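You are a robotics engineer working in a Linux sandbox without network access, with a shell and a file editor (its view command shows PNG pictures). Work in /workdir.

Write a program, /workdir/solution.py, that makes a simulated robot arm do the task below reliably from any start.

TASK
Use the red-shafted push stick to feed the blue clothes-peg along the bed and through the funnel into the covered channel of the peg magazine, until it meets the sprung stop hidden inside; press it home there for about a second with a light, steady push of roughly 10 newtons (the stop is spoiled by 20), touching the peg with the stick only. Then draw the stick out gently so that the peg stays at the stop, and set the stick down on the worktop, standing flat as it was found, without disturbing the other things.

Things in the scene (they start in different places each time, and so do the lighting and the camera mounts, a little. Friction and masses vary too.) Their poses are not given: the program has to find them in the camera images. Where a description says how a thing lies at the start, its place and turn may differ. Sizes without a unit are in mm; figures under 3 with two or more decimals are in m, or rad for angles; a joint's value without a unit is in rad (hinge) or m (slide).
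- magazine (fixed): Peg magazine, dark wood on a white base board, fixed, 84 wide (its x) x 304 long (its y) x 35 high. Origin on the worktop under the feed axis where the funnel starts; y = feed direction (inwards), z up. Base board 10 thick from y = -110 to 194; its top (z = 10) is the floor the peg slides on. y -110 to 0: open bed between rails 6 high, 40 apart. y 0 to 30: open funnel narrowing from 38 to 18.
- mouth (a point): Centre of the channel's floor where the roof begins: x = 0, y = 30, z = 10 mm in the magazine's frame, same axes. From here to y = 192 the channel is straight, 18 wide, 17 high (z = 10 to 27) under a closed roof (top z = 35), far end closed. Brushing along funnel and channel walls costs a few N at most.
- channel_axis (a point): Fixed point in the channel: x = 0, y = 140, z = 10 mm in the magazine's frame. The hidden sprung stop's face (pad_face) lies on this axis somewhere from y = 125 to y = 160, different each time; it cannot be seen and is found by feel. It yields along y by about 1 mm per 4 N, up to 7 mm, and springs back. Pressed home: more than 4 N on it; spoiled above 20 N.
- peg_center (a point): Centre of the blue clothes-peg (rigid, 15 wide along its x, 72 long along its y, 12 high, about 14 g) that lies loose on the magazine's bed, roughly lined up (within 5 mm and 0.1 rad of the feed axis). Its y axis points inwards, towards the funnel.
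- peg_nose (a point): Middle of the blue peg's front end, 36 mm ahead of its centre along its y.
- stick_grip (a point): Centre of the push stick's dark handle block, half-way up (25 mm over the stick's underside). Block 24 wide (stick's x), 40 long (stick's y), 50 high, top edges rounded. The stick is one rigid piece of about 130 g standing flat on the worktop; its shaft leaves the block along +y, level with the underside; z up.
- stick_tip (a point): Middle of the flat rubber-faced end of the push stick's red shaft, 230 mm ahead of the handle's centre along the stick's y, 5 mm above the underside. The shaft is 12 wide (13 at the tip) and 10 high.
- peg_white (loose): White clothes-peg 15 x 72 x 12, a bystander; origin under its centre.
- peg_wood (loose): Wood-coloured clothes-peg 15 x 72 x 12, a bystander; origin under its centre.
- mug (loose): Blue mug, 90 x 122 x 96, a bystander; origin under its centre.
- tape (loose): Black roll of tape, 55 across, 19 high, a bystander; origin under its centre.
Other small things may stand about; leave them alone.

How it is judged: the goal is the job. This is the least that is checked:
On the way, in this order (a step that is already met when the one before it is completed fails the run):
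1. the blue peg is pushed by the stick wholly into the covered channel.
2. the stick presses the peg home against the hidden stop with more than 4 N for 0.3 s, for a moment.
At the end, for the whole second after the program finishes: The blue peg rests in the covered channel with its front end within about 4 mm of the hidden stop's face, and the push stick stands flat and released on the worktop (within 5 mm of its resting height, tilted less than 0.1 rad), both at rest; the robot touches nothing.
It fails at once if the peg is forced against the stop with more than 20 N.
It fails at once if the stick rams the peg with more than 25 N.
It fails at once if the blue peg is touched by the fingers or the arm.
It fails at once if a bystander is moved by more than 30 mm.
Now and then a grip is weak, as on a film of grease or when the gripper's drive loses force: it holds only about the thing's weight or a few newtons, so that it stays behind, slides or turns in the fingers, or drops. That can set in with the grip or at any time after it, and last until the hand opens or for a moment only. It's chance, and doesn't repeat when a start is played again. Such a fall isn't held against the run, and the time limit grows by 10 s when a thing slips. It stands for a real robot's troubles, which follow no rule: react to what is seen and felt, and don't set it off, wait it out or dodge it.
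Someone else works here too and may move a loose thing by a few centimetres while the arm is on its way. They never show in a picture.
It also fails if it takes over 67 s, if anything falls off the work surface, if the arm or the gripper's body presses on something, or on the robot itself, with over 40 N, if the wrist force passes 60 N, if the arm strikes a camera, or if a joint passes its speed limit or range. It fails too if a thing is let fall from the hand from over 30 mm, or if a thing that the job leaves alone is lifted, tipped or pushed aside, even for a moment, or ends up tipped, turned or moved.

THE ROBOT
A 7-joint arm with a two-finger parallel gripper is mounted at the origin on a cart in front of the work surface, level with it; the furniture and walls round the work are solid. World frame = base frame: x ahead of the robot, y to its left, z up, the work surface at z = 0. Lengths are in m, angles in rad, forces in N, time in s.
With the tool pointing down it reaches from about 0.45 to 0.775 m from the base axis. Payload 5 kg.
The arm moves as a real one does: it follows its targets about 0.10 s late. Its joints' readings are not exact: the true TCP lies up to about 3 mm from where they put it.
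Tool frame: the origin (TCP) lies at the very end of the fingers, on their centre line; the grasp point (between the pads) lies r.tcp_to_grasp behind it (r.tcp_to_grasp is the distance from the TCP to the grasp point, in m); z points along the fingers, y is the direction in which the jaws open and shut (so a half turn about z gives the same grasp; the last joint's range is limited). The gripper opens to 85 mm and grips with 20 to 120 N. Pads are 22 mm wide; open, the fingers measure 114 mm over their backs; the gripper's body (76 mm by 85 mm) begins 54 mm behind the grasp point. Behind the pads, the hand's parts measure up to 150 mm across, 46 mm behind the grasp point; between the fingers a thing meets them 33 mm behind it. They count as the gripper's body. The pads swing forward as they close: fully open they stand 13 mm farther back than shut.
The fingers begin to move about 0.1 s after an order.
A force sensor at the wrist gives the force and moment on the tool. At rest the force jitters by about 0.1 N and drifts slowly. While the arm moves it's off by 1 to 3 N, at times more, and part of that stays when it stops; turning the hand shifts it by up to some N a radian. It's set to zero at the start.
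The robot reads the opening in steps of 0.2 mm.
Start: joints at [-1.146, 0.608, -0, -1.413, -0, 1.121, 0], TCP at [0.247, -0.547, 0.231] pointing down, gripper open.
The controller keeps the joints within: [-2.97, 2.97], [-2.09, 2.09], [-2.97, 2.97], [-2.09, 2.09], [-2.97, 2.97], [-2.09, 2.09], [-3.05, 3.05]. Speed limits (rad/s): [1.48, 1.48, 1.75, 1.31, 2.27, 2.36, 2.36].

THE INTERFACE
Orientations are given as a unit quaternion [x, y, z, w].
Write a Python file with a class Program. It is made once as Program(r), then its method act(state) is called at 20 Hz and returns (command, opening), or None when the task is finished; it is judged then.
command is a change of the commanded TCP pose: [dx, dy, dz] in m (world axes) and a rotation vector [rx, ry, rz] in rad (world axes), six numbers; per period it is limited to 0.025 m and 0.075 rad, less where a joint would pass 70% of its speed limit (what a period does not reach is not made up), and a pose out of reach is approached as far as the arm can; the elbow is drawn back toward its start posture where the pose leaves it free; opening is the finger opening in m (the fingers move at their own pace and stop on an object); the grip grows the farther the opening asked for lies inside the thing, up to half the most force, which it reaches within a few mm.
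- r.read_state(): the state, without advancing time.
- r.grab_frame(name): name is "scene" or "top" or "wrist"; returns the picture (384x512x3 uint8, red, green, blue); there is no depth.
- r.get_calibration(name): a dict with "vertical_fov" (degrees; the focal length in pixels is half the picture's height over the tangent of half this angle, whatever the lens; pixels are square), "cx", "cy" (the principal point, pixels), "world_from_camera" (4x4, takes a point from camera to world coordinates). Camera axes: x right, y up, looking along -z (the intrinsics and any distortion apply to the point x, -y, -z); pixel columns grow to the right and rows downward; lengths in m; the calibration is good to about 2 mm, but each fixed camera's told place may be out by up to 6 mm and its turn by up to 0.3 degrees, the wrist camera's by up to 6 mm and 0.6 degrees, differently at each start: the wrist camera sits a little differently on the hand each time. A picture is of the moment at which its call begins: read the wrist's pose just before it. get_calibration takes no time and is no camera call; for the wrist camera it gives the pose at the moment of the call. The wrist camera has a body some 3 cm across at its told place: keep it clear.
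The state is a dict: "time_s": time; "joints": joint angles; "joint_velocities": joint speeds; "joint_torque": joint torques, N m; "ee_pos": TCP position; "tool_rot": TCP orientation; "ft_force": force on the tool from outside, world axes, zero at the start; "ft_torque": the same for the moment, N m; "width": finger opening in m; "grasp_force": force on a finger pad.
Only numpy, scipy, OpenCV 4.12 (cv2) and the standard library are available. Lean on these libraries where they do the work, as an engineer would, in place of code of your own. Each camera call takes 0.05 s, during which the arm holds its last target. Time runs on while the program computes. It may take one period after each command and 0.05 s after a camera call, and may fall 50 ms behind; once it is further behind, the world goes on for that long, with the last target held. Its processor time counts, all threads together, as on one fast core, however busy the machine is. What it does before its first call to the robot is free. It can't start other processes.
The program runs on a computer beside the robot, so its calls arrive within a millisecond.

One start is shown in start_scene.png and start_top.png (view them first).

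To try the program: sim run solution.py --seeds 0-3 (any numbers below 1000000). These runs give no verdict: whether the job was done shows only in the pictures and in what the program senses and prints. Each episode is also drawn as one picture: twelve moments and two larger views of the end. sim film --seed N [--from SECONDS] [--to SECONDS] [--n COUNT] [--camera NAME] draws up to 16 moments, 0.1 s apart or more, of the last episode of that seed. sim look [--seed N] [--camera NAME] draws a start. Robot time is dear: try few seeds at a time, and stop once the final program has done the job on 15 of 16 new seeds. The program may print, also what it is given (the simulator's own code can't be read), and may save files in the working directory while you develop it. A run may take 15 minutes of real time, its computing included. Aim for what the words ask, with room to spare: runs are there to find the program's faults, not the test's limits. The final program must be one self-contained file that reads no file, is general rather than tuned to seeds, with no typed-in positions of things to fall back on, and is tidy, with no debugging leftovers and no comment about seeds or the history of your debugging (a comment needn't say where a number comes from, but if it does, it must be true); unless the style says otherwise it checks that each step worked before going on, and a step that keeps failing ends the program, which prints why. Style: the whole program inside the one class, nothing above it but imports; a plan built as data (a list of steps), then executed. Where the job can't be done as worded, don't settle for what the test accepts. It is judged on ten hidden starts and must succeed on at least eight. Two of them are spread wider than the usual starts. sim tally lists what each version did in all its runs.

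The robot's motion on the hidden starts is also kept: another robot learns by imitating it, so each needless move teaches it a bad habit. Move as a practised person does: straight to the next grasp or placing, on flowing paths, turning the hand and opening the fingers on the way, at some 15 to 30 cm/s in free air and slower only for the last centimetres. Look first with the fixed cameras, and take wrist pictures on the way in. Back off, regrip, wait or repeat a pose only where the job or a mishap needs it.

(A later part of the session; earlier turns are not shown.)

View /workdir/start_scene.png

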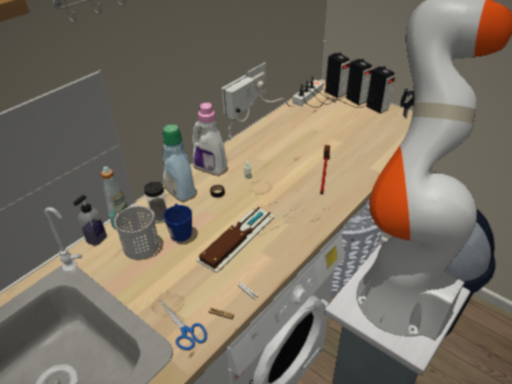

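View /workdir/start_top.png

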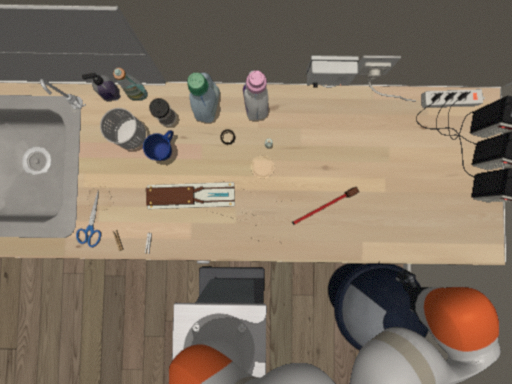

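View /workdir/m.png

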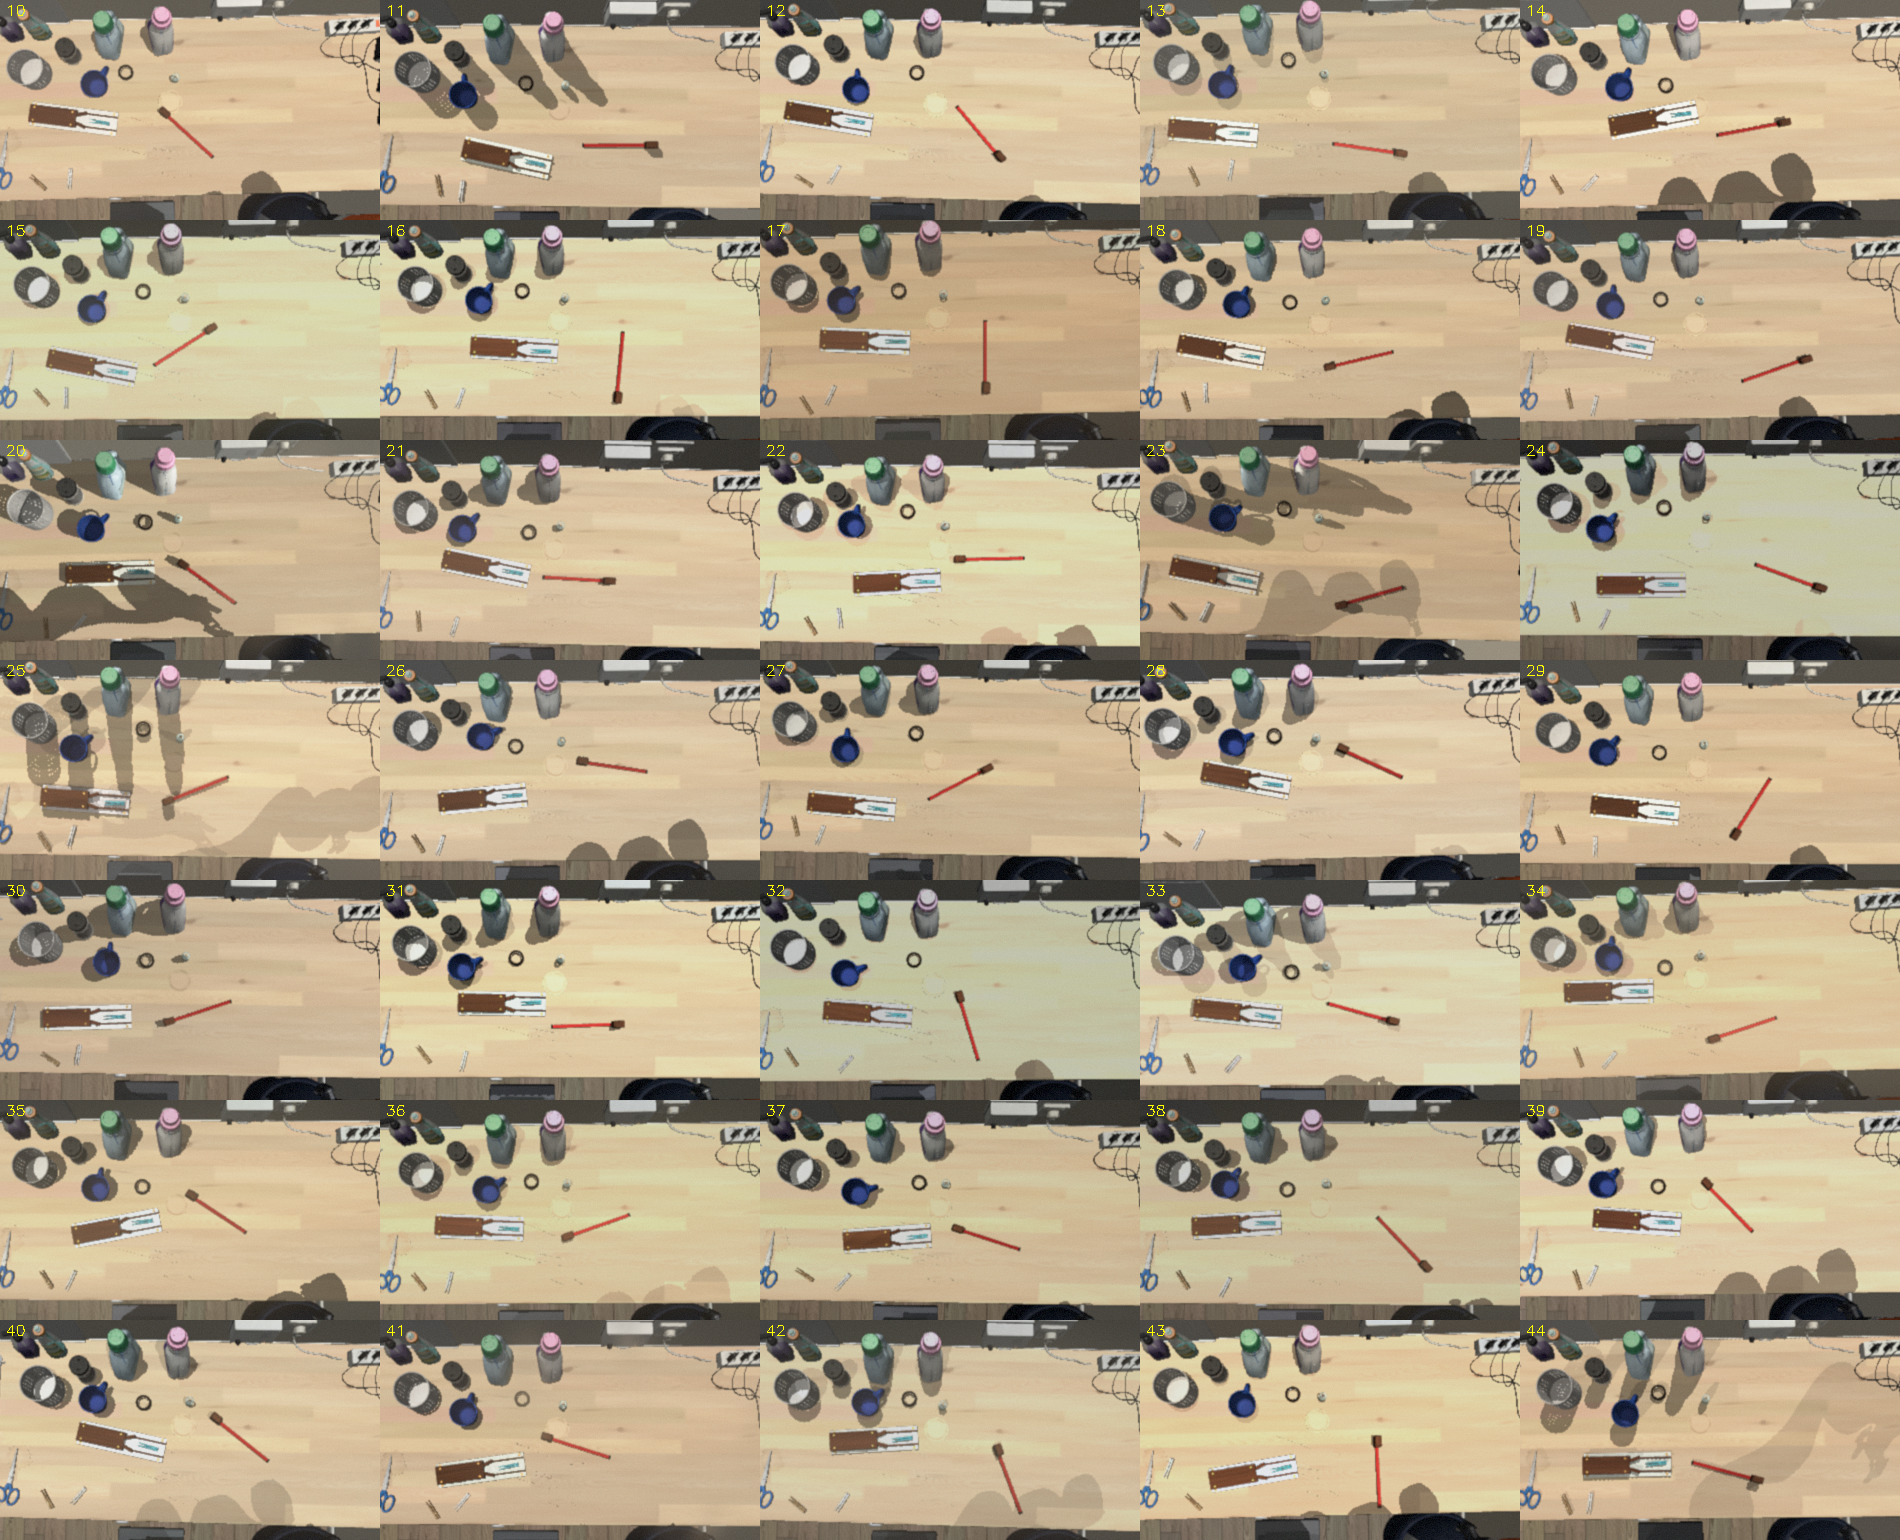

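```bash
cd /workdir; cat > solution.py <<'E'
import itertools

import cv2
import numpy as np
from scipy.interpolate import BSpline, interp1d
from scipy.ndimage import gaussian_filter1d, map_coordinates
from scipy.optimize import least_squares
from scipy.spatial.transform import Rotation
from scipy.special import expit


class Program:
    """Feeds the blue peg into the magazine with the push stick and presses it home.

    A pose is [x, y, z, yaw, pitch, roll]. The magazine's and the stick's frames have x along
    their length, y to the left and z up; the stick's origin lies under its handle. Stick poses
    are given in the magazine's frame, hand poses in the world.

    A step is a generator that yields once per period and returns None or (remedy, reason).
    """

    DT = 0.05
    LAG = 0.09
    MAX_FAULTS = 4

    # The things, in m.
    TIP = 0.230
    HANDLE_HALF = 0.020
    HANDLE_WIDTH = 0.024
    RUBBER = 0.005
    BED_START = -0.110
    BED_Z = 0.010
    MOUTH = 0.030
    HEADROOM = 0.007

    # Where the stick's tip goes along the feed axis.
    ENTRY = -0.135
    SEEK_FROM = 0.043
    SEEK_TO = 0.104

    # Heights of the stick's underside, and of the TCP above that.
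    CARRY_Z = 0.020
    HIGH_CARRY_Z = 0.100
    FEED_Z = 0.0132
    GRIP_Z = 0.009

    OPEN = 0.058
    SHUT = 0.014

    AIR_SPEED = 0.27
    TURN_SPEED = 1.3
    FEED_SPEED = 0.065
    SEEK_SPEED = 0.02
    TOUCH_SPEED = 0.012
    ACCELERATION = 0.7

    PRESS_FORCE = 10.0
    PRESS_TIME = 1.0
    JAM_FORCE = 6.0
    STOP_STIFFNESS = 4000.0
    ARM_STIFFNESS = 16000.0

    MAP_CELL = 0.004
    MAP_CORNER = np.array([-0.9, -0.6])
    MAP_SIZE = (300, 300)

    def __init__(self, r):
        self.r = r
        roof = [self.box(self.MOUTH, 0.194, -0.030, 0.030, 0.010, 0.035)]
        funnel = [np.array([[x, side * y, z] for z in (0.010, 0.027) for x, y in
                            ((0, 0.019), (0, 0.027), (0.030, 0.009), (0.030, 0.017))])
                  for side in (-1, 1)]
        rails = [self.box(self.BED_START, 0, side * 0.020, side * 0.025, 0.010, 0.016)
                 for side in (-1, 1)]
        board = [self.box(self.BED_START, 0.194, -0.042, 0.042, 0, self.BED_Z)]
        self.magazine_model = [board, rails, funnel + roof]
        self.handle_model = [self.box(-0.020, 0.020, -0.012, 0.012, 0, 0.049)]
        self.shaft_model = [self.box(0.020, self.TIP - self.RUBBER, -0.006, 0.006, 0, 0.010)]
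        self.front_model = [self.box(0.125, self.TIP - self.RUBBER, -0.006, 0.006, 0, 0.010)]

        self.magazine = None     # its pose in the world, as the arm's readings have it
        self.magazine_in = {}    # its pose in the world, as each fixed camera has it
        self.clearance = None    # map of the distance to the nearest obstacle
        self.stick = None        # where the stick was last seen lying
        self.turn = 0.0          # the hand's yaw less the stick's, a multiple of pi
        self.droop = 0.0         # the stick's pitch in the fingers
        self.marks = None        # how the stick looked in the fingers when gripped
        self.peg_side = 0.0      # the peg's offset from the feed axis
        self.pressed = False

        self.state = r.read_state()
        self.command = np.zeros(6)
        self.command = self.hand()
        self.home = self.command.copy()
        self.target = self.command.copy()
        self.sent = [(self.state["time_s"], self.command.copy())]
        self.loads = []
        self.speed = 0.0
        self.opening = self.state["width"]
        self.in_free_air = True

        # Each step comes with the test for its not being needed (any more).
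        self.plan = [
            (self.survey, lambda: self.stick is not None),
            (self.reach, lambda: self.holding() or self.put_away()),
            (self.grip, lambda: self.holding() or self.put_away()),
            (self.line_up, lambda: self.pressed),
            (self.aim, lambda: self.pressed or self.tip() > self.MOUTH),
            (self.feed, lambda: self.pressed or self.tip() > self.MOUTH),
            (self.press, lambda: self.pressed),
            (self.draw_out, self.put_away),
            (self.set_down, self.put_away),
            (self.let_go, self.put_away),
            (self.leave, lambda: False),
        ]
        self.remedies = {
            "retry": [],
            "look again": [self.relocate],
            "regrip": [self.set_down, self.let_go, self.relocate],
        }
        self.run = self.execute()

    # ------------------------------------------------------------------ execution

    def execute(self):
        """Works through the plan; after a fault, applies its remedy and takes the plan up again."""
        faults = {}
        queue = list(self.plan)
        while queue:
            step, not_needed = queue.pop(0)
            if not_needed():
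                continue
            fault = yield from step()
            if fault is None:
                continue
            remedy, reason = fault
            name = step.__name__
            faults[name] = faults.get(name, 0) + 1
            if faults[name] >= self.MAX_FAULTS:
                print(f"Giving up, {name} keeps failing: {reason}.")
                return
            print(f"{self.state['time_s']:.1f} s, {name}: {reason}; {remedy}.")
            self.speed = 0.0
            queue = [(cure, lambda: False) for cure in self.remedies[remedy]] + self.plan
        print("The peg is pressed home and the stick is set down.")

    def act(self, state):
        self.state = state
        self.loads = self.loads[-8:] + [np.r_[state["ft_force"], state["ft_torque"]]]
        if self.in_free_air:
            self.track_command()
        try:
            next(self.run)
        except StopIteration:
            return None
        change = self.target - self.command
        change /= max(1.0, np.linalg.norm(change[:3]) / 0.024, np.linalg.norm(change[3:]) / 0.074)
        before, self.command = self.command, self.command + change
        now = self.r.read_state()["time_s"]
        self.sent = self.sent[-10:] + [(now + 1e-4, before), (now + self.DT, self.command)]
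        turn = self.rotation(self.command) * self.rotation(before).inv()
        return np.r_[change[:3], turn.as_rotvec()], self.opening

    def track_command(self):
        """The controller drops what it cannot reach in a period: bring our record into line."""
        times, poses = (np.array(column) for column in zip(*self.sent))
        then = self.state["time_s"] - self.LAG
        expected = np.array([np.interp(then, times, axis) for axis in poses.T])
        drift = 0.25 * (self.hand() - expected)
        self.command = self.command + drift
        self.sent = list(zip(times, poses + drift))

    # ------------------------------------------------------------------ steps

    def survey(self):
        """Finds the magazine, the stick and the obstacles with the fixed cameras."""
        top, scene = self.picture("top"), self.picture("scene")
        pose, match = self.fit_magazine(top, self.search_magazine(top))
        pose_in_scene, scene_match = self.fit_magazine(scene, pose)
        if min(match, scene_match) < 0.4:
            return "retry", "the magazine is not to be seen"
        self.magazine = pose.copy()
        self.magazine_in = {"top": pose, "scene": pose_in_scene}
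        self.stick = self.find_stick(top, 0.15)
        if self.stick is None:
            return "retry", "the stick is not to be seen"
        self.clearance = self.map_clearance(top)
        yield from ()

    def reach(self):
        """Goes for the handle, correcting the aim from wrist pictures on the way in."""
        self.opening = self.OPEN
        self.in_free_air = True
        self.droop = 0.0
        if self.around_handle():
            yield from self.glide([self.target, self.hand_for(self.stick)], 0.08)
            return None
        if not self.choose_grasp():
            return "look again", "the wrist cannot turn to the stick"
        looks, seen, lead = [0.20, 0.135, 0.09], False, []
        while True:
            goal = self.hand_for(self.stick)
            corner = np.clip(self.target[2] - goal[2] - 0.025, 0.075, 0.13)
            path = self.curve([self.target, *lead, self.raised(goal, corner),
                               self.raised(goal, 0.02), goal])
            speeds = np.interp(path[:, 2] - goal[2], [0.01, 0.09, 0.15], [0.08, 0.16, self.AIR_SPEED])
            for pose, left, look in self.timed(path, speeds, look_at=looks):
                heading = (pose - self.target) / max(np.linalg.norm((pose - self.target)[:3]), 1e-6)
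                self.target = pose
                if left < 0.07 and not looks and not seen:
                    return "look again", "the stick is not under the hand"
                if left < 0.006:
                    return None
                yield
                if look:
                    looks = [mark for mark in looks[1:] if mark < left]
                    sighting = self.find_stick(self.picture("wrist"), 0.03, self.stick)
                    seen = sighting is not None
                    if seen:
                        self.stick = sighting
                        lead = [self.raised(pose, 0) + heading * min(0.02, 0.1 * left)]
                        break

    def grip(self):
        self.opening = self.SHUT
        self.in_free_air = False
        self.target = self.hand_for(self.stick)
        for _ in range(16):
            yield
            if self.state["grasp_force"] > 40:
                break
        yield
        if not self.holding():
            return "regrip", "the fingers did not close on the handle"
        if self.state["grasp_force"] < 15:
            return "regrip", "the grip feels weak"
        self.marks = self.read_marks(self.picture("wrist"))
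        self.speed = 0.0

    def line_up(self):
        """Brings the stick onto the feed axis, level, with its tip short of the peg."""
        start = self.stick_for(self.target)
        if self.on_bed(start):
            tip = self.tip()
            back = tip - 0.006 if tip > self.SEEK_FROM else min(tip - 0.02, -0.025)
            level = self.in_lane(tip - 0.003, start[1])
            path = self.curve([start, level, self.in_lane(back, start[1])])
            return (yield from self.carry(path, 0.06))
        path = self.plan_carry(start)[1]
        self.in_free_air = True
        return (yield from self.carry(path, self.AIR_SPEED, end_speed=0.05))

    def aim(self):
        """Measures the tip and the peg against the magazine with both fixed cameras."""
        self.in_free_air = False
        for _ in range(2):
            pose = self.stick_for(self.target)
            views = {}
            for name in ("top", "scene"):
                views[name] = self.picture(name), self.stick_for(self.hand())
                if name == "top" and self.speed > 0:
                    pose[0] += 1.5 * self.speed * self.DT
                    self.target = self.hand_for(pose)
                    yield
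            offset, match = self.fit_tip(views)
            if match < 0.4 or np.abs(offset).max() > 0.03:
                return "regrip", "the stick's tip is not where it should be"
            self.shift_magazine(-offset[:2])
            self.droop -= (offset[2] - np.clip(offset[2], -0.0005, 0.0005)) / self.TIP
            peg_side = self.find_peg(views["top"][0])
            if peg_side is None and self.tip() < -0.06:
                return "retry", "the peg is not on the bed"
            self.peg_side = peg_side or 0.0
            if abs(offset[2]) < 0.005:
                return None
            self.speed = 0.0
            start = self.stick_for(self.target)
            yield from self.carry(self.curve([start, self.in_lane(start[0] + self.TIP, start[1])]), 0.06)
            yield from self.wait(0.15)
        return "regrip", "the stick's tip will not stay level"

    def feed(self):
        """Meets the peg squarely and pushes it through the funnel into the channel."""
        start = self.stick_for(self.target)
        tips = np.linspace(start[0] + self.TIP, self.SEEK_FROM, 90)
        sides = self.peg_side * np.interp(tips, [-0.075, -0.02], [1, 0])
        path = np.array([self.in_lane(tip, side) for tip, side in zip(tips, sides)])
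        path += np.outer(1 - self.ease((tips - tips[0]) / 0.024), start - path[0])
        tare = np.median(self.loads, axis=0)
        for pose, _, look in self.timed(path, self.FEED_SPEED, self.SEEK_SPEED, look_every=0.6):
            self.target = self.hand_for(pose)
            yield
            if self.push(tare) > self.JAM_FORCE:
                self.target = self.hand()
                yield
                return ("regrip" if self.slipped(True) else "retry"), "the feed is blocked"
            if self.slipped(look):
                return "regrip", "the stick slipped in the fingers"
            self.yield_to_walls(tare)

    def press(self):
        """Feels for the stop and holds the peg against it."""
        pose = self.in_lane(self.stick_for(self.target)[0] + self.TIP)
        pose[1] = self.stick_for(self.target)[1]
        wall_tare = self.free_load
        tare = np.median(self.loads, axis=0)
        held, stride = 0.0, self.SEEK_SPEED * self.DT
        for tick in range(200):
            force = self.push(tare)
            if abs(force) < 1.5:
                tare += 0.1 * (self.loads[-1] - tare)
                self.yield_to_walls(wall_tare)
            # The command never leads the arm by more than the stop takes up at the wanted force.
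            wanted = (self.tip() - self.TIP + (self.PRESS_FORCE - force) / self.STOP_STIFFNESS
                      + self.PRESS_FORCE / self.ARM_STIFFNESS)
            gain = 0.3 if held else 1.0
            pose[0] += np.clip(gain * (wanted - pose[0]), -3 * stride, stride)
            self.target = self.hand_for(pose)
            since = self.state["time_s"]
            yield
            if self.slipped(tick % 10 == 9):
                return "regrip", "the stick slipped in the fingers"
            steady = abs(self.push(tare) - self.PRESS_FORCE) < 2.5
            held = held + self.state["time_s"] - since if steady else 0.0
            if held >= self.PRESS_TIME:
                if self.tip() < self.SEEK_FROM + 0.003:
                    return "retry", "the peg is stuck short of the stop"
                self.pressed = True
                self.speed = 0.0
                return None
            if self.tip() > self.SEEK_TO:
                break
        return "regrip", "the stop was not felt"

    def draw_out(self):
        """Lets the stop spring back slowly, then draws the stick clear of the magazine."""
        start = self.stick_for(self.target)
        tip = start[0] + self.TIP
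        way = [self.in_lane(tip - 0.004, start[1]), self.in_lane(tip - 0.008, start[1])]
        if tip > self.ENTRY + 0.04:
            way.append(self.in_lane(self.ENTRY + 0.025, start[1]))
        clear = min(self.ENTRY, tip - 0.02)
        path = self.curve([start, *way, self.in_lane(clear, start[1]),
                           self.in_lane(clear - 0.004, start[1], 0.004)])
        drawn = start[0] - path[:, 0]
        speeds = np.interp(drawn, [0.004, 0.02, 0.07], [self.SEEK_SPEED, 0.09, 0.17])
        return (yield from self.carry(path, speeds, end_speed=self.TOUCH_SPEED, look_every=0.5))

    def set_down(self):
        """Lowers the stick until it is felt to rest."""
        self.in_free_air = False
        if not self.holding():
            return None
        pose = self.stick_for(self.target)
        if pose[2] > self.CARRY_Z + 0.01:
            yield from self.glide([self.target, self.raised(self.target, 0.025 - pose[2])], 0.1)
        floor = self.resting(pose)[2] + self.GRIP_Z - 0.003
        tare = np.median(self.loads, axis=0)
        while self.target[2] > floor:
            self.target = self.raised(self.target, -self.TOUCH_SPEED * self.DT)
            yield
            if self.loads[-1][2] - tare[2] > 3.0:
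                self.target[2] = self.hand()[2]
                break

    def let_go(self):
        self.speed = 0.0
        if self.state["width"] < self.HANDLE_WIDTH - 0.004:
            # The handle has left the fingers and may stand right beside them.
            yield from self.glide([self.target, self.raised(self.target, 0.05)], self.AIR_SPEED)
        self.stick = self.resting(self.stick_for(self.hand()))
        self.opening = self.OPEN
        for _ in range(12):
            yield
            if self.state["width"] > 0.036:
                return None
        return "regrip", "the fingers did not open"

    def leave(self):
        """Lifts the hand clear and checks the outcome."""
        self.in_free_air = True
        if self.target[2] < 0.09:
            yield from self.glide([self.target, self.raised(self.target, 0.1 - self.target[2])], 0.2)
        sighting = self.find_stick(self.picture("wrist"), 0.03, self.stick)
        if sighting is None:
            return "look again", "the stick is not seen standing under the hand"
        self.stick = sighting
        if self.find_peg(self.picture("top")) is not None:
            self.pressed = False
            return "retry", "the peg still shows outside the channel"
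        if not self.put_away():
            return "retry", "the stick still lies on the magazine"

    def relocate(self):
        """Finds the stick again: between the fingers, from above, or with the top camera."""
        self.in_free_air = True
        if self.around_handle():
            yield from self.wait(0.15)
            pose, match = self.fit_stick(self.picture("wrist"), self.stick, (16, 8, 3))
            if match > 0.6:
                self.stick = pose
                if self.around_handle():
                    return None
        above = self.raised(self.target, max(0.0, 0.16 - self.target[2]))
        above[4:] = 0
        yield from self.glide([self.target, above], self.AIR_SPEED)
        sighting = self.find_stick(self.picture("wrist"), 0.03)
        if sighting is None:
            yield from self.glide([self.target, self.raised(above, 0.06), self.home], self.AIR_SPEED)
            sighting = self.find_stick(self.picture("top"), 0.10)
        if sighting is None:
            return "look again", "the stick is not to be seen"
        self.stick = sighting

    # ------------------------------------------------------------------ feeling

    def holding(self):
        return self.opening == self.SHUT and abs(self.state["width"] - self.HANDLE_WIDTH) < 0.003

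    def put_away(self):
        return self.pressed and self.opening != self.SHUT and not self.on_bed(self.stick)

    def around_handle(self):
        """Whether the open fingers stand on either side of the handle."""
        hand = self.stick_for(self.hand())
        along, across = (np.linalg.inv(self.frame(self.stick)) @ [*hand[:3], 1])[:2]
        return (hand[2] < 0.04 and abs(along) < 0.035 and abs(across) < 0.01
                and abs(hand[3] - self.stick[3]) < 0.25)

    def slipped(self, look):
        """Whether the stick has left the fingers or, in a wrist picture, has moved in them."""
        if not self.holding() or self.state["grasp_force"] < 15:
            return True
        if not look:
            return False
        edge, width, _ = self.read_marks(self.picture("wrist"), self.marks[2])
        return abs(edge - self.marks[0]) > 3.0 or abs(width - self.marks[1]) > 1.3

    def load(self, tare):
        """Force and moment on the tool, in the magazine's axes."""
        return self.rotation(self.magazine).apply((self.loads[-1] - tare).reshape(2, 3), inverse=True)

    def push(self, tare):
        return -self.load(tare)[0, 0]

    def yield_to_walls(self, tare):
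        """Steers the tip away from a wall, the floor or the roof that it rubs on."""
        self.free_load = tare
        force, moment = self.load(tare)
        sideways = moment[2] / self.TIP
        upward = np.median([0, force[2], -moment[1] / self.TIP])
        sideways -= np.clip(sideways, -0.3, 0.3)
        upward -= np.clip(upward, -0.7, 0.7)
        self.shift_magazine([0, np.clip(2e-4 * sideways, -4e-4, 4e-4)])
        self.droop += np.clip(1e-4 * upward, -3e-4, 3e-4) / self.TIP

    # ------------------------------------------------------------------ moving

    def wait(self, seconds):
        for _ in range(round(seconds / self.DT)):
            yield

    def glide(self, hand_poses, speed):
        for self.target, _, _ in self.timed(self.curve(hand_poses), speed):
            yield

    def carry(self, path, speeds, end_speed=0.0, look_every=0.7):
        """Moves the stick along a path and watches it in the fingers."""
        for pose, _, look in self.timed(path, speeds, end_speed, look_every=look_every):
            self.target = self.hand_for(pose)
            yield
            if self.slipped(look):
                return "regrip", "the stick slipped in the fingers"

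    def timed(self, path, speeds, end_speed=0.0, look_at=(), look_every=np.inf):
        """Gives, period by period, (pose, way left, whether to take a picture after it)."""
        lengths = np.maximum(self.lengths(path), 1e-7)
        way = np.r_[0, np.cumsum(lengths)]
        tangents = np.diff(path[:, :3], axis=0) / lengths[:, None]
        bends = np.linalg.norm(np.diff(tangents, axis=0), axis=1) / lengths[1:]
        cornering = np.sqrt(1.5 * self.ACCELERATION / np.maximum(np.pad(bends, 1), 1e-6))
        squares = np.minimum(speeds, cornering) ** 2
        squares[[0, -1]] = self.speed ** 2, end_speed ** 2
        ramp = 2 * self.ACCELERATION * way
        squares = np.minimum.accumulate(squares - ramp) + ramp
        squares = np.minimum.accumulate((squares + ramp)[::-1])[::-1] - ramp
        speeds = np.sqrt(np.maximum(squares, 1e-8))
        times = np.r_[0, np.cumsum(2 * lengths / (speeds[1:] + speeds[:-1]))]
        sample = interp1d(times, np.c_[path, way[-1] - way, speeds], axis=0)
        marks, t, next_look = list(look_at), 0.0, 0.6 * look_every
        while t < times[-1]:
            t += self.DT
            left = sample(min(t, times[-1]))[6]
            look = t < times[-1] - 2 * self.DT and (t >= next_look or bool(marks and left < marks[0]))
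            # A picture costs a period; half of it is made up before and half after.
            *pose, left, self.speed = sample(min(t + look * self.DT / 2, times[-1]))
            yield np.array(pose), left, look
            if look:
                t += self.DT
                marks, next_look = marks[1:], t + look_every

    def lengths(self, path):
        """Lengths of a path's pieces, a turn counted as the way covered in the same time."""
        steps = np.diff(path, axis=-2)
        turns = np.linalg.norm(steps[..., 3:], axis=-1) * self.AIR_SPEED / self.TURN_SPEED
        return np.maximum(np.linalg.norm(steps[..., :3], axis=-1), turns)

    @staticmethod
    def curve(poses, count=160):
        """A smooth path from the first pose to the last that rounds the corners between."""
        degree = min(2, len(poses) - 1)
        knots = np.pad(np.linspace(0, 1, len(poses) - degree + 1), degree, mode="edge")
        return BSpline(knots, np.array(poses), degree)(np.linspace(0, 1, count))

    def choose_grasp(self):
        """Picks the way round for the hand and for the carry that needs the least motion."""
        options = []
        short = (self.stick[3] + np.pi) % (2 * np.pi) - np.pi
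        for yaw in (short, short - np.copysign(2 * np.pi, short)):
            pose = np.r_[self.stick[:3], yaw, self.stick[4:]]
            if abs(yaw) > 4.0:
                continue
            cost = self.plan_carry(pose)[0]
            for self.turn in np.pi * np.arange(-3, 4):
                hands = np.array([self.hand_for(p) for p in
                                  (pose, self.in_lane(self.ENTRY), self.in_lane(self.SEEK_TO))])
                last_joint = np.arctan2(hands[:, 1], hands[:, 0]) - hands[:, 3]
                if np.abs(last_joint).max() < 2.8:
                    options.append((cost + 0.15 * abs(hands[0, 3] - self.target[3]), self.turn, yaw))
        if options:
            _, self.turn, self.stick[3] = min(options)
        return bool(options)

    def plan_carry(self, start):
        """Returns (cost, path) of a short, low way to the bed's entry that sweeps over nothing."""
        goal = self.in_lane(self.ENTRY, 0, self.FEED_Z + 0.003)
        shifts = np.linspace(-0.15, 0.15, 7)
        vias = np.array([(start + goal) / 2 + [dx, dy, 0, share * (goal[3] - start[3]), 0, 0]
                         for dx, dy, share in itertools.product(shifts, shifts, (-0.25, 0, 0.25, 0.5))])

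        def route(via, height, count):
            lifted, via, runup = (np.broadcast_to(pose, via.shape).copy() for pose in
                                  (start, via, self.in_lane(self.ENTRY - 0.03)))
            lifted[..., 2] = via[..., 2] = runup[..., 2] = height
            lifted[..., 4] = via[..., 4] = 0
            ends = [np.broadcast_to(pose, via.shape) for pose in (start, goal)]
            return self.curve([ends[0], lifted, 0.9 * lifted + 0.1 * via, via, runup, ends[1]], count)

        paths = route(vias, self.CARRY_Z, 50).swapaxes(0, 1)
        along = np.linspace(0, self.TIP, 9)
        heading = np.stack([np.cos(paths[..., 3]), np.sin(paths[..., 3])], -1)
        points = paths[..., None, :2] + along[:, None] * heading[..., None, :]
        cells = np.moveaxis((points - self.MAP_CORNER) / self.MAP_CELL, -1, 0)[::-1]
        room = map_coordinates(self.clearance, cells, order=1, mode="nearest")
        room = (room - np.where(along > 0, 0.007, 0.028)).min(axis=-1)
        handles = paths[..., :2] @ self.frame(self.magazine)[:2, :2].T + self.magazine[:2]
        radii = np.linalg.norm(handles, axis=-1)
        overreach = np.maximum(np.maximum(0.44 - radii, radii - 0.76), 0).mean(axis=1)
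        plain = self.lengths(paths).sum(axis=1) + 0.3 * np.linalg.norm(
            np.diff(points[:, :, -1], axis=1), axis=-1).sum(axis=1) + 50 * overreach
        blocked = room.min(axis=1) < np.minimum(0.012, room[:, [0, -1]].min(axis=1) - 0.003)
        costs = plain + 100 * np.maximum(0.04 - room, 0).mean(axis=1) + 10 * blocked
        if blocked.all():
            return plain.min() + 2.0, route(vias[plain.argmin()], self.HIGH_CARRY_Z, 200)
        return costs.min(), route(vias[costs.argmin()], self.CARRY_Z, 200)

    # ------------------------------------------------------------------ geometry

    @staticmethod
    def box(x0, x1, y0, y1, z0, z1):
        return np.array(list(itertools.product((x0, x1), (y0, y1), (z0, z1))))

    @staticmethod
    def ease(share):
        share = np.clip(share, 0, 1)
        return share * share * (3 - 2 * share)

    @staticmethod
    def raised(pose, height):
        return pose + [0, 0, height, 0, 0, 0]

    @staticmethod
    def rotation(pose):
        return Rotation.from_euler("ZYX", pose[3:])

    def frame(self, pose):
        matrix = np.eye(4)
        matrix[:3, :3], matrix[:3, 3] = self.rotation(pose).as_matrix(), pose[:3]
        return matrix

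    def hand(self):
        """The hand's pose as read; all angles are zero when it points down with its x ahead."""
        upright = Rotation.from_quat(self.state["tool_rot"]) * Rotation.from_rotvec([np.pi, 0, 0])
        angles = upright.as_euler("ZYX")
        angles[0] += 2 * np.pi * np.round((self.command[3] - angles[0]) / (2 * np.pi))
        return np.r_[self.state["ee_pos"], angles]

    def hand_for(self, stick):
        place = self.frame(self.magazine) @ [*stick[:2], stick[2] + self.GRIP_Z, 1]
        pitch = np.cos(self.turn) * (stick[4] - self.droop)
        return np.r_[place[:3], self.magazine[3] + stick[3] + self.turn, pitch, 0]

    def stick_for(self, hand):
        place = np.linalg.inv(self.frame(self.magazine)) @ [*hand[:2], hand[2] - self.GRIP_Z, 1]
        pitch = np.cos(self.turn) * hand[4] + self.droop
        return np.r_[place[:3], hand[3] - self.magazine[3] - self.turn, pitch, 0]

    def shift_magazine(self, shift):
        self.magazine[:2] += self.frame(self.magazine)[:2, :2] @ shift

    def in_lane(self, tip, side=0.0, height=FEED_Z):
        """The pose of the stick held level along the feed axis with its tip at the given place."""
        return np.array([tip - self.TIP, side, height, 0, 0, 0])

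    def tip(self):
        """How far along the feed axis the held stick's tip is."""
        return self.stick_for(self.hand())[0] + self.TIP

    def on_bed(self, stick):
        along, across = (self.frame(stick) @ [self.TIP, 0, 0, 1])[:2]
        return along > self.BED_START and abs(across) < 0.042 and np.cos(stick[3]) > 0.95

    def resting(self, stick):
        """The pose the stick comes to rest in: flat, or leaning on the board's edge."""
        height = slope = 0.0
        if self.on_bed(stick):
            overhang = self.BED_START - stick[0]
            slope = self.BED_Z / max(overhang + self.HANDLE_HALF, 0.01)
            if stick[0] + self.TIP > self.MOUTH:
                slope = min(slope, self.HEADROOM / (self.TIP - overhang))
            height = self.BED_Z - overhang * slope
        return np.array([stick[0], stick[1], height, stick[3], -slope, 0])

    # ------------------------------------------------------------------ seeing

    def picture(self, name):
        """Returns (image, the matrix that projects world points into it)."""
        self.state = self.r.read_state()
        calibration = self.r.get_calibration(name)
        image = self.r.grab_frame(name)
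        focal = image.shape[0] / 2 / np.tan(np.radians(calibration["vertical_fov"]) / 2)
        lens = np.array([[focal, 0, -calibration["cx"]], [0, -focal, -calibration["cy"]], [0, 0, -1]])
        return image.astype(np.float32), lens @ np.linalg.inv(calibration["world_from_camera"])[:3]

    @staticmethod
    def colours(image):
        """Red over green and green over blue, which shadows hardly change, and a little brightness."""
        logs = np.log(image + np.float32(8))
        return logs @ np.array([[1, 0, 0], [-1, 1, 0.15], [0, -1, 0]], np.float32)

    @staticmethod
    def project(camera, points):
        scaled = points @ camera[:, :3].T + camera[:, 3]
        return scaled[..., :2] / scaled[..., 2:]

    @staticmethod
    def level(camera, height):
        """The homography from a level plane to the image."""
        return np.c_[camera[:, :2], camera[:, 2] * height + camera[:, 3]]

    def overhead(self, image, camera, height, corner, cell, size):
        """The image resampled on a level grid: columns along x, rows along y."""
        grid = np.array([[cell, 0, corner[0]], [0, cell, corner[1]], [0, 0, 1]])
        return cv2.warpPerspective(image, self.level(camera, height) @ grid, size,
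                                   flags=cv2.INTER_LINEAR | cv2.WARP_INVERSE_MAP,
                                   borderMode=cv2.BORDER_REPLICATE)

    def outside(self, solid, camera, pixels):
        """How far the pixels lie outside the outline of a convex solid."""
        outline = cv2.convexHull(self.project(camera, solid).astype(np.float32))[:, 0]
        edges = np.roll(outline, -1, axis=0) - outline
        normals = edges[:, ::-1] * [1, -1] / (np.linalg.norm(edges, axis=1, keepdims=True) + 1e-9)
        return (normals @ pixels.T - (normals * outline).sum(axis=1)[:, None]).max(axis=0)

    def paint(self, layers, camera, pixels):
        """The share of each pixel taken by the background and by each layer, back to front."""
        shares = np.ones((len(pixels), 1))
        for layer in layers:
            distance = np.min([self.outside(solid, camera, pixels) for solid in layer], axis=0)
            cover = expit(-distance / 0.55)[:, None]
            shares = np.c_[shares * (1 - cover), cover]
        return shares

    def fit(self, views, layers, start, scales):
        """Moves a model of plainly coloured solids until it looks like the images, coarse to fine.

        A view is (features, usable pixels, function from the parameters to the projection).
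        Returns the parameters and the share of the images' variance that the model explains.
        """
        params = np.array(start, float)
        for scale in scales:
            shrink = np.array([[1, 0, (1 - scale) / 2], [0, 1, (1 - scale) / 2], [0, 0, scale]])
            samples = []
            for features, usable, camera in views:
                small, clean = (cv2.resize(layer, None, fx=1 / scale, fy=1 / scale,
                                           interpolation=cv2.INTER_AREA)
                                for layer in (features, usable.astype(np.float32)))
                near = np.zeros(clean.shape, np.uint8)
                for solid in itertools.chain(*layers):
                    corners = self.project(shrink @ camera(params), solid).round().astype(np.int32)
                    cv2.fillConvexPoly(near, cv2.convexHull(corners), 1)
                rows, columns = np.nonzero(cv2.dilate(near, np.ones((9, 9))) & (clean > 0.7))
                if len(rows) < 20:
                    return params, 0.0
                values = cv2.GaussianBlur(small, (0, 0), 0.6)[rows, columns].reshape(len(rows), -1)
                values = values - values.mean(axis=0)
                samples.append((np.c_[columns, rows].astype(float), values / values.std(), camera))

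            def residuals(change):
                parts = []
                for pixels, values, camera in samples:
                    shares = self.paint(layers, shrink @ camera(params + change), pixels)
                    gram = shares.T @ shares + 1e-3 * np.eye(shares.shape[1])
                    parts.append((values - shares @ np.linalg.solve(gram, shares.T @ values)).ravel())
                return np.concatenate(parts)

            # The solver works in mm and mrad about a point off zero, which sets its step sizes.
            result = least_squares(lambda x: residuals((x - 10) / 1000), np.full(len(params), 10.0),
                                   diff_step=0.01, loss="soft_l1", f_scale=0.5, ftol=1e-3, max_nfev=8)
            params = params + (result.x - 10) / 1000
        return params, 1 - np.mean(result.fun ** 2)

    def search_magazine(self, picture):
        """The magazine's rough pose, by template matching over all turns."""
        image, camera = picture
        cell, size = 0.006, 200
        corner = np.array([-0.128, -0.060])
        pixels = np.mgrid[:21, :57].reshape(2, -1)[::-1].T.astype(float)
        plan_view = np.array([[1, 0, 0, -corner[0]], [0, 1, 0, -corner[1]], [0, 0, 0, cell]])
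        palette = self.colours(np.float32([[210, 188, 155], [225, 225, 220], [150, 130, 120], [100, 62, 45]]))
        template = (self.paint(self.magazine_model, plan_view, pixels) @ palette).astype(np.float32)
        features = self.colours(cv2.GaussianBlur(image, (0, 0), 0.8))
        best = []
        for yaw in np.linspace(-np.pi, np.pi, 72, endpoint=False):
            frame = self.frame([0.55, 0, 0, yaw, 0, 0])
            view = self.overhead(features, camera @ frame, 0.02, [-cell * size / 2] * 2, cell, (size, size))
            scores = cv2.matchTemplate(view, template.reshape(21, 57, 3), cv2.TM_CCOEFF_NORMED)
            _, score, _, place = cv2.minMaxLoc(scores)
            origin = frame @ [*(cell * (np.array(place) - size / 2) - corner), 0, 1]
            best.append((score, *origin[:3], yaw, 0, 0))
        return np.array(max(best)[1:])

    def fit_magazine(self, picture, rough):
        image, camera = picture
        features = self.colours(image)
        not_peg = cv2.erode((features[..., 0] > -0.15).astype(np.uint8), np.ones((3, 3)))

        def pose(params):
            return np.array([params[0], params[1], 0, params[2], 0, 0])

        view = features, not_peg, lambda params: camera @ self.frame(pose(params))
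        params, match = self.fit([view], self.magazine_model, rough[[0, 1, 3]], (3, 1))
        return pose(params), match

    def find_stick(self, picture, least_length, expected=None):
        """The lying stick's pose, or None; at least the given length of its shaft must show."""
        image, camera = picture
        camera = camera @ self.frame(self.magazine)
        features = self.colours(cv2.blur(image, (2, 2)))
        features -= np.median(features[::8, ::8], axis=(0, 1))
        red = (features[..., 0] - features[..., 1] > 0.45) & (features[..., 0] > 0.4)
        _, labels, stats, _ = cv2.connectedComponentsWithStats(red.astype(np.uint8))
        to_plane = np.linalg.inv(self.level(camera, 0.008))
        shafts = []
        for label in np.nonzero(stats[1:, cv2.CC_STAT_AREA] > 40)[0] + 1:
            pixels = cv2.findNonZero((labels == label).astype(np.uint8)).astype(float) - 0.5
            points = cv2.perspectiveTransform(pixels, to_plane)[:, 0]
            centre = points.mean(axis=0)
            variances, axes = np.linalg.eigh(np.cov(points.T))
            width, length = np.sqrt(12 * np.abs(variances))
            if least_length < length < 0.25 and width < 0.025:
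                shafts.append((length, centre, axes[:, 1], (points - centre) @ axes[:, 1]))
        if not shafts:
            return None
        _, centre, axis, along = max(shafts, key=lambda shaft: shaft[0])
        guesses = []
        for sign in (1, -1):
            yaw = np.arctan2(*(sign * axis)[::-1])
            handle = centre + sign * axis * ((sign * along).min() - self.HANDLE_HALF)
            pose = np.array([*handle, 0, yaw, 0, 0])
            spots = self.project(camera @ self.frame(pose), self.box(-0.01, 0.005, -0.004, 0.004, 0.02, 0.03))
            brown = map_coordinates(features[..., 0] - features[..., 2], spots.T[::-1], order=0).mean()
            if expected is not None:
                pose[3] += 2 * np.pi * np.round((expected[3] - yaw) / (2 * np.pi))
                brown -= 10 * (abs(pose[3] - expected[3]) > np.pi / 2)
            guesses.append((brown, tuple(pose)))
        brown, pose = max(guesses)
        if brown < 0.08:
            return None
        pixels_across = np.ptp(self.project(camera @ self.frame(pose), self.handle_model[0]), axis=0).min()
        pose, match = self.fit_stick(picture, np.array(pose), (8, 3) if pixels_across > 25 else (1,))
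        return pose if match > 0.5 else None

    def fit_stick(self, picture, rough, scales):
        image, camera = picture
        camera = camera @ self.frame(self.magazine)
        features = self.colours(cv2.blur(image, (3, 3)) if max(scales) > 1 else image)
        fingers = (features[..., 0] + features[..., 1] < 0.1) & (image[..., 0] < 100)
        rough = self.resting(rough)
        seen_from = camera @ self.frame(rough)
        from_ahead = np.linalg.solve(seen_from[:, :3], -seen_from[:, 3])[0] > self.HANDLE_HALF
        layers = [self.handle_model, self.shaft_model][::1 if from_ahead else -1]

        def pose(params):
            return rough + [params[0], params[1], 0, 10 * params[2], 0, 0]

        view = features, ~fingers, lambda params: camera @ self.frame(pose(params))
        params, match = self.fit([view], layers, np.zeros(3), scales)
        return self.resting(pose(params)), match

    def fit_tip(self, views):
        """How far the shaft's front part lies from where the arm's readings put it."""
        prepared = []
        for name, ((image, camera), pose) in views.items():
            camera = camera @ self.frame(self.magazine_in[name])
            patch = self.overhead(image, camera, 0, [-0.3, -0.1], 0.01, (18, 20))
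            axis = np.cross(np.median(patch, axis=(0, 1)), np.ones(3))
            redness = np.maximum(image @ (axis / -axis[1]).astype(np.float32), 0)
            ahead = np.ones(redness.shape, np.uint8)
            behind = self.box(0.0, 0.145, -0.04, 0.04, 0.004, 0.006)
            outline = self.project(camera @ self.frame(pose), behind).round().astype(np.int32)
            cv2.fillConvexPoly(ahead, cv2.convexHull(outline), 0)
            prepared.append((redness, ahead, lambda offset, camera=camera, pose=pose:
                             camera @ self.frame(pose + np.r_[offset, 0, 0, 0])))
        return self.fit(prepared, [self.front_model], np.zeros(3), (3, 1))

    def find_peg(self, picture):
        """The blue peg's offset from the feed axis, or None if it shows on neither bed nor funnel."""
        image, camera = picture
        corner, cell = (self.BED_START, -0.018), 0.001
        bed = self.overhead(self.colours(image), camera @ self.frame(self.magazine_in["top"]),
                            0.02, corner, cell, (138, 37))
        blueness = -bed[..., 0] - np.maximum(-bed[..., 1], 0)
        rows, _ = np.nonzero(blueness > max(0.15, 0.4 * blueness.max()))
        return corner[1] + cell * rows.mean() if len(rows) > 80 else None

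    def map_clearance(self, picture):
        """Distance from each spot of the worktop to the nearest thing on it or behind it."""
        image, camera = picture
        view = self.overhead(self.colours(cv2.GaussianBlur(image, (0, 0), 0.8)),
                             camera @ self.frame(self.magazine), 0.015,
                             self.MAP_CORNER, self.MAP_CELL, self.MAP_SIZE)
        ends = self.frame(self.stick) @ [[0, self.TIP], [0, 0], [0, 0], [1, 1]]
        handle, tip = ((ends[:2].T - self.MAP_CORNER) / self.MAP_CELL).round().astype(int)
        around, own = np.zeros((2, *view.shape[:2]), np.uint8)
        cv2.line(around, handle, tip, 1, 50)
        cv2.line(own, handle, tip, 1, 8)
        cv2.circle(own, handle, 10, 1, -1)
        odd = view - np.median(view[around > own], axis=0)
        things = (odd[..., 0] + odd[..., 1] < -0.16) | (odd[..., 0] < -0.11) | (odd[..., 0] > 0.25)
        things = cv2.morphologyEx((things & (own == 0)).astype(np.uint8), cv2.MORPH_OPEN, np.ones((2, 2)))
        # What shows on the robot's side of the worktop lies below it.
        rows, columns = np.indices(things.shape)
        spots = np.dstack([columns, rows]) * self.MAP_CELL + self.MAP_CORNER
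        ahead = spots @ self.frame(self.magazine)[0, :2] + self.magazine[0]
        _, labels = cv2.connectedComponents(things)
        things[np.isin(labels, labels[ahead < 0.25]) & (ahead < 0.4)] = 0
        return cv2.distanceTransform(1 - things, cv2.DIST_L2, 5) * self.MAP_CELL

    def read_marks(self, picture, column=None):
        """In a wrist picture of the held stick: (row of the handle's edge, shaft's width, column)."""
        image, camera = picture
        side = np.cos(self.turn)
        camera = camera @ self.frame(self.hand())
        edge = [self.HANDLE_HALF, 0, (0.010 if side > 0 else 0.0) - self.GRIP_Z]
        expected = self.project(camera, np.array(edge)).round().astype(int)
        if column is None:
            face = self.colours(cv2.blur(image, (5, 5))[expected[1] + 25])[:, 0]
            face = gaussian_filter1d(np.minimum(face, 0.5), 15)
            column = expected[0] - 30 + face[expected[0] - 30:expected[0] + 30].argmax()
        strip = image[:, column - 16:column + 8].mean(axis=1)
        tint = gaussian_filter1d(self.colours(strip)[:, 0], 1.5, order=1)
        darkening = -gaussian_filter1d(np.log(strip[:, 0] + 8), 1.5, order=1)
        strength = np.maximum(-side * tint, 0) * np.maximum(darkening, 0)
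        rows = np.arange(expected[1] - 70, expected[1] + 70)
        rows = rows[strength[rows].argmax()] + np.arange(-2, 3)
        row = np.average(rows, weights=strength[rows] + 1e-12)
        if side < 0:
            return row, 0.0, column
        band = image[5:65, column - 60:column + 60]
        redness = self.colours(band) @ [1, -1, 0]
        level = (np.percentile(redness, 85, axis=1) + np.percentile(redness, 30, axis=1)) / 2
        return row, (redness > level[:, None]).sum(axis=1).mean(), column
E
cat > off.py <<'E'
import cv2,numpy as np,pickle,time,glob,importlib
import solution
np.set_printoptions(precision=4,suppress=True,linewidth=170)
cv2.setNumThreads(1)
class R:
    def __init__(s,st): s.st=st; s.f={}
    def read_state(s): return s.st
    def get_calibration(s,n): return s.f[n][1]
    def grab_frame(s,n): return s.f[n][0]
def draw(p,img,cam,solids,box=None,z=4,col=(0,255,0)):
    im=cv2.resize(img.astype(np.uint8)[...,::-1],None,fx=z,fy=z,interpolation=cv2.INTER_CUBIC)
    for s in solids:
        h=cv2.convexHull(((p.project(cam,s)+.5)*z-.5).astype(np.float32))
        cv2.polylines(im,[(h*16).round().astype(np.int32)],True,col,1,cv2.LINE_AA,4)
    return im
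def crop(p,im,cam,c,w,h,z=4):
    u=((p.project(cam,np.array(c))+.5)*z); return cv2.getRectSubPix(im,(w,h),(float(u[0]),float(u[1])))
def sheet(L,n,name):
    L=L+[L[0]*0]*(-len(L)%n); cv2.imwrite(name,np.vstack([np.hstack(L[i:i+n]) for i in range(0,len(L),n)]))
E
cat > t1.py <<'E'
from off import *
d=pickle.load(open('d/p1.pkl','rb')); A=[];B=[]
for f in sorted(glob.glob('looks/top_*.png')):
    r=R(d['state']); r.f['top']=(cv2.imread(f)[...,::-1],d['top'][1]); p=solution.Program(r)
    t=time.process_time(); top=p.picture('top'); g=p.search_magazine(top); t1=time.process_time(); pose,m=p.fit_magazine(top,g); t2=time.process_time()
    p.magazine=pose; p.magazine_in={'top':pose}; p.stick=p.find_stick(top,.15); t3=time.process_time()
    print(f[10:12],pose[[0,1,3]],(pose-g)[[0,1,3]],round(m,2),p.stick if p.stick is None else p.stick[[0,1,3]],p.find_peg(top),np.round([t1-t,t2-t1,t3-t2],3),end=' ')
    cam=top[1]@p.frame(pose)
    im=draw(p,top[0],cam,sum(p.magazine_model,[])); A.append(crop(p,im,cam,[.04,0,0],400,200))
    if p.stick is None: print(); continue
    t=time.process_time(); p.clearance=p.map_clearance(top); p.choose_grasp(); c,path=p.plan_carry(p.stick); print(round(p.turn,1),round(c,2),path[:,2].max().round(3),round(time.process_time()-t,3))
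    v=p.overhead(top[0],cam,.015,p.MAP_CORNER,p.MAP_CELL,p.MAP_SIZE).astype(np.uint8)[...,::-1].copy(); v[p.clearance==0]=(255,0,255)
    for q in path[::10]:
        e=((p.frame(q)@[[0,.23],[0,0],[0,0],[1,1]])[:2].T-p.MAP_CORNER)/p.MAP_CELL; cv2.line(v,e[0].round().astype(int),e[1].round().astype(int),(0,120,0),1)
    v=v[::-1,::-1][::-1].copy()[30:270]; cv2.putText(v,f[10:12],(5,15),0,.5,(0,255,255),2); B.append(v)
sheet(A,5,'m.png'); sheet(B,6,'m2.png')
E
OMP_NUM_THREADS=1 python3 t1.py
```

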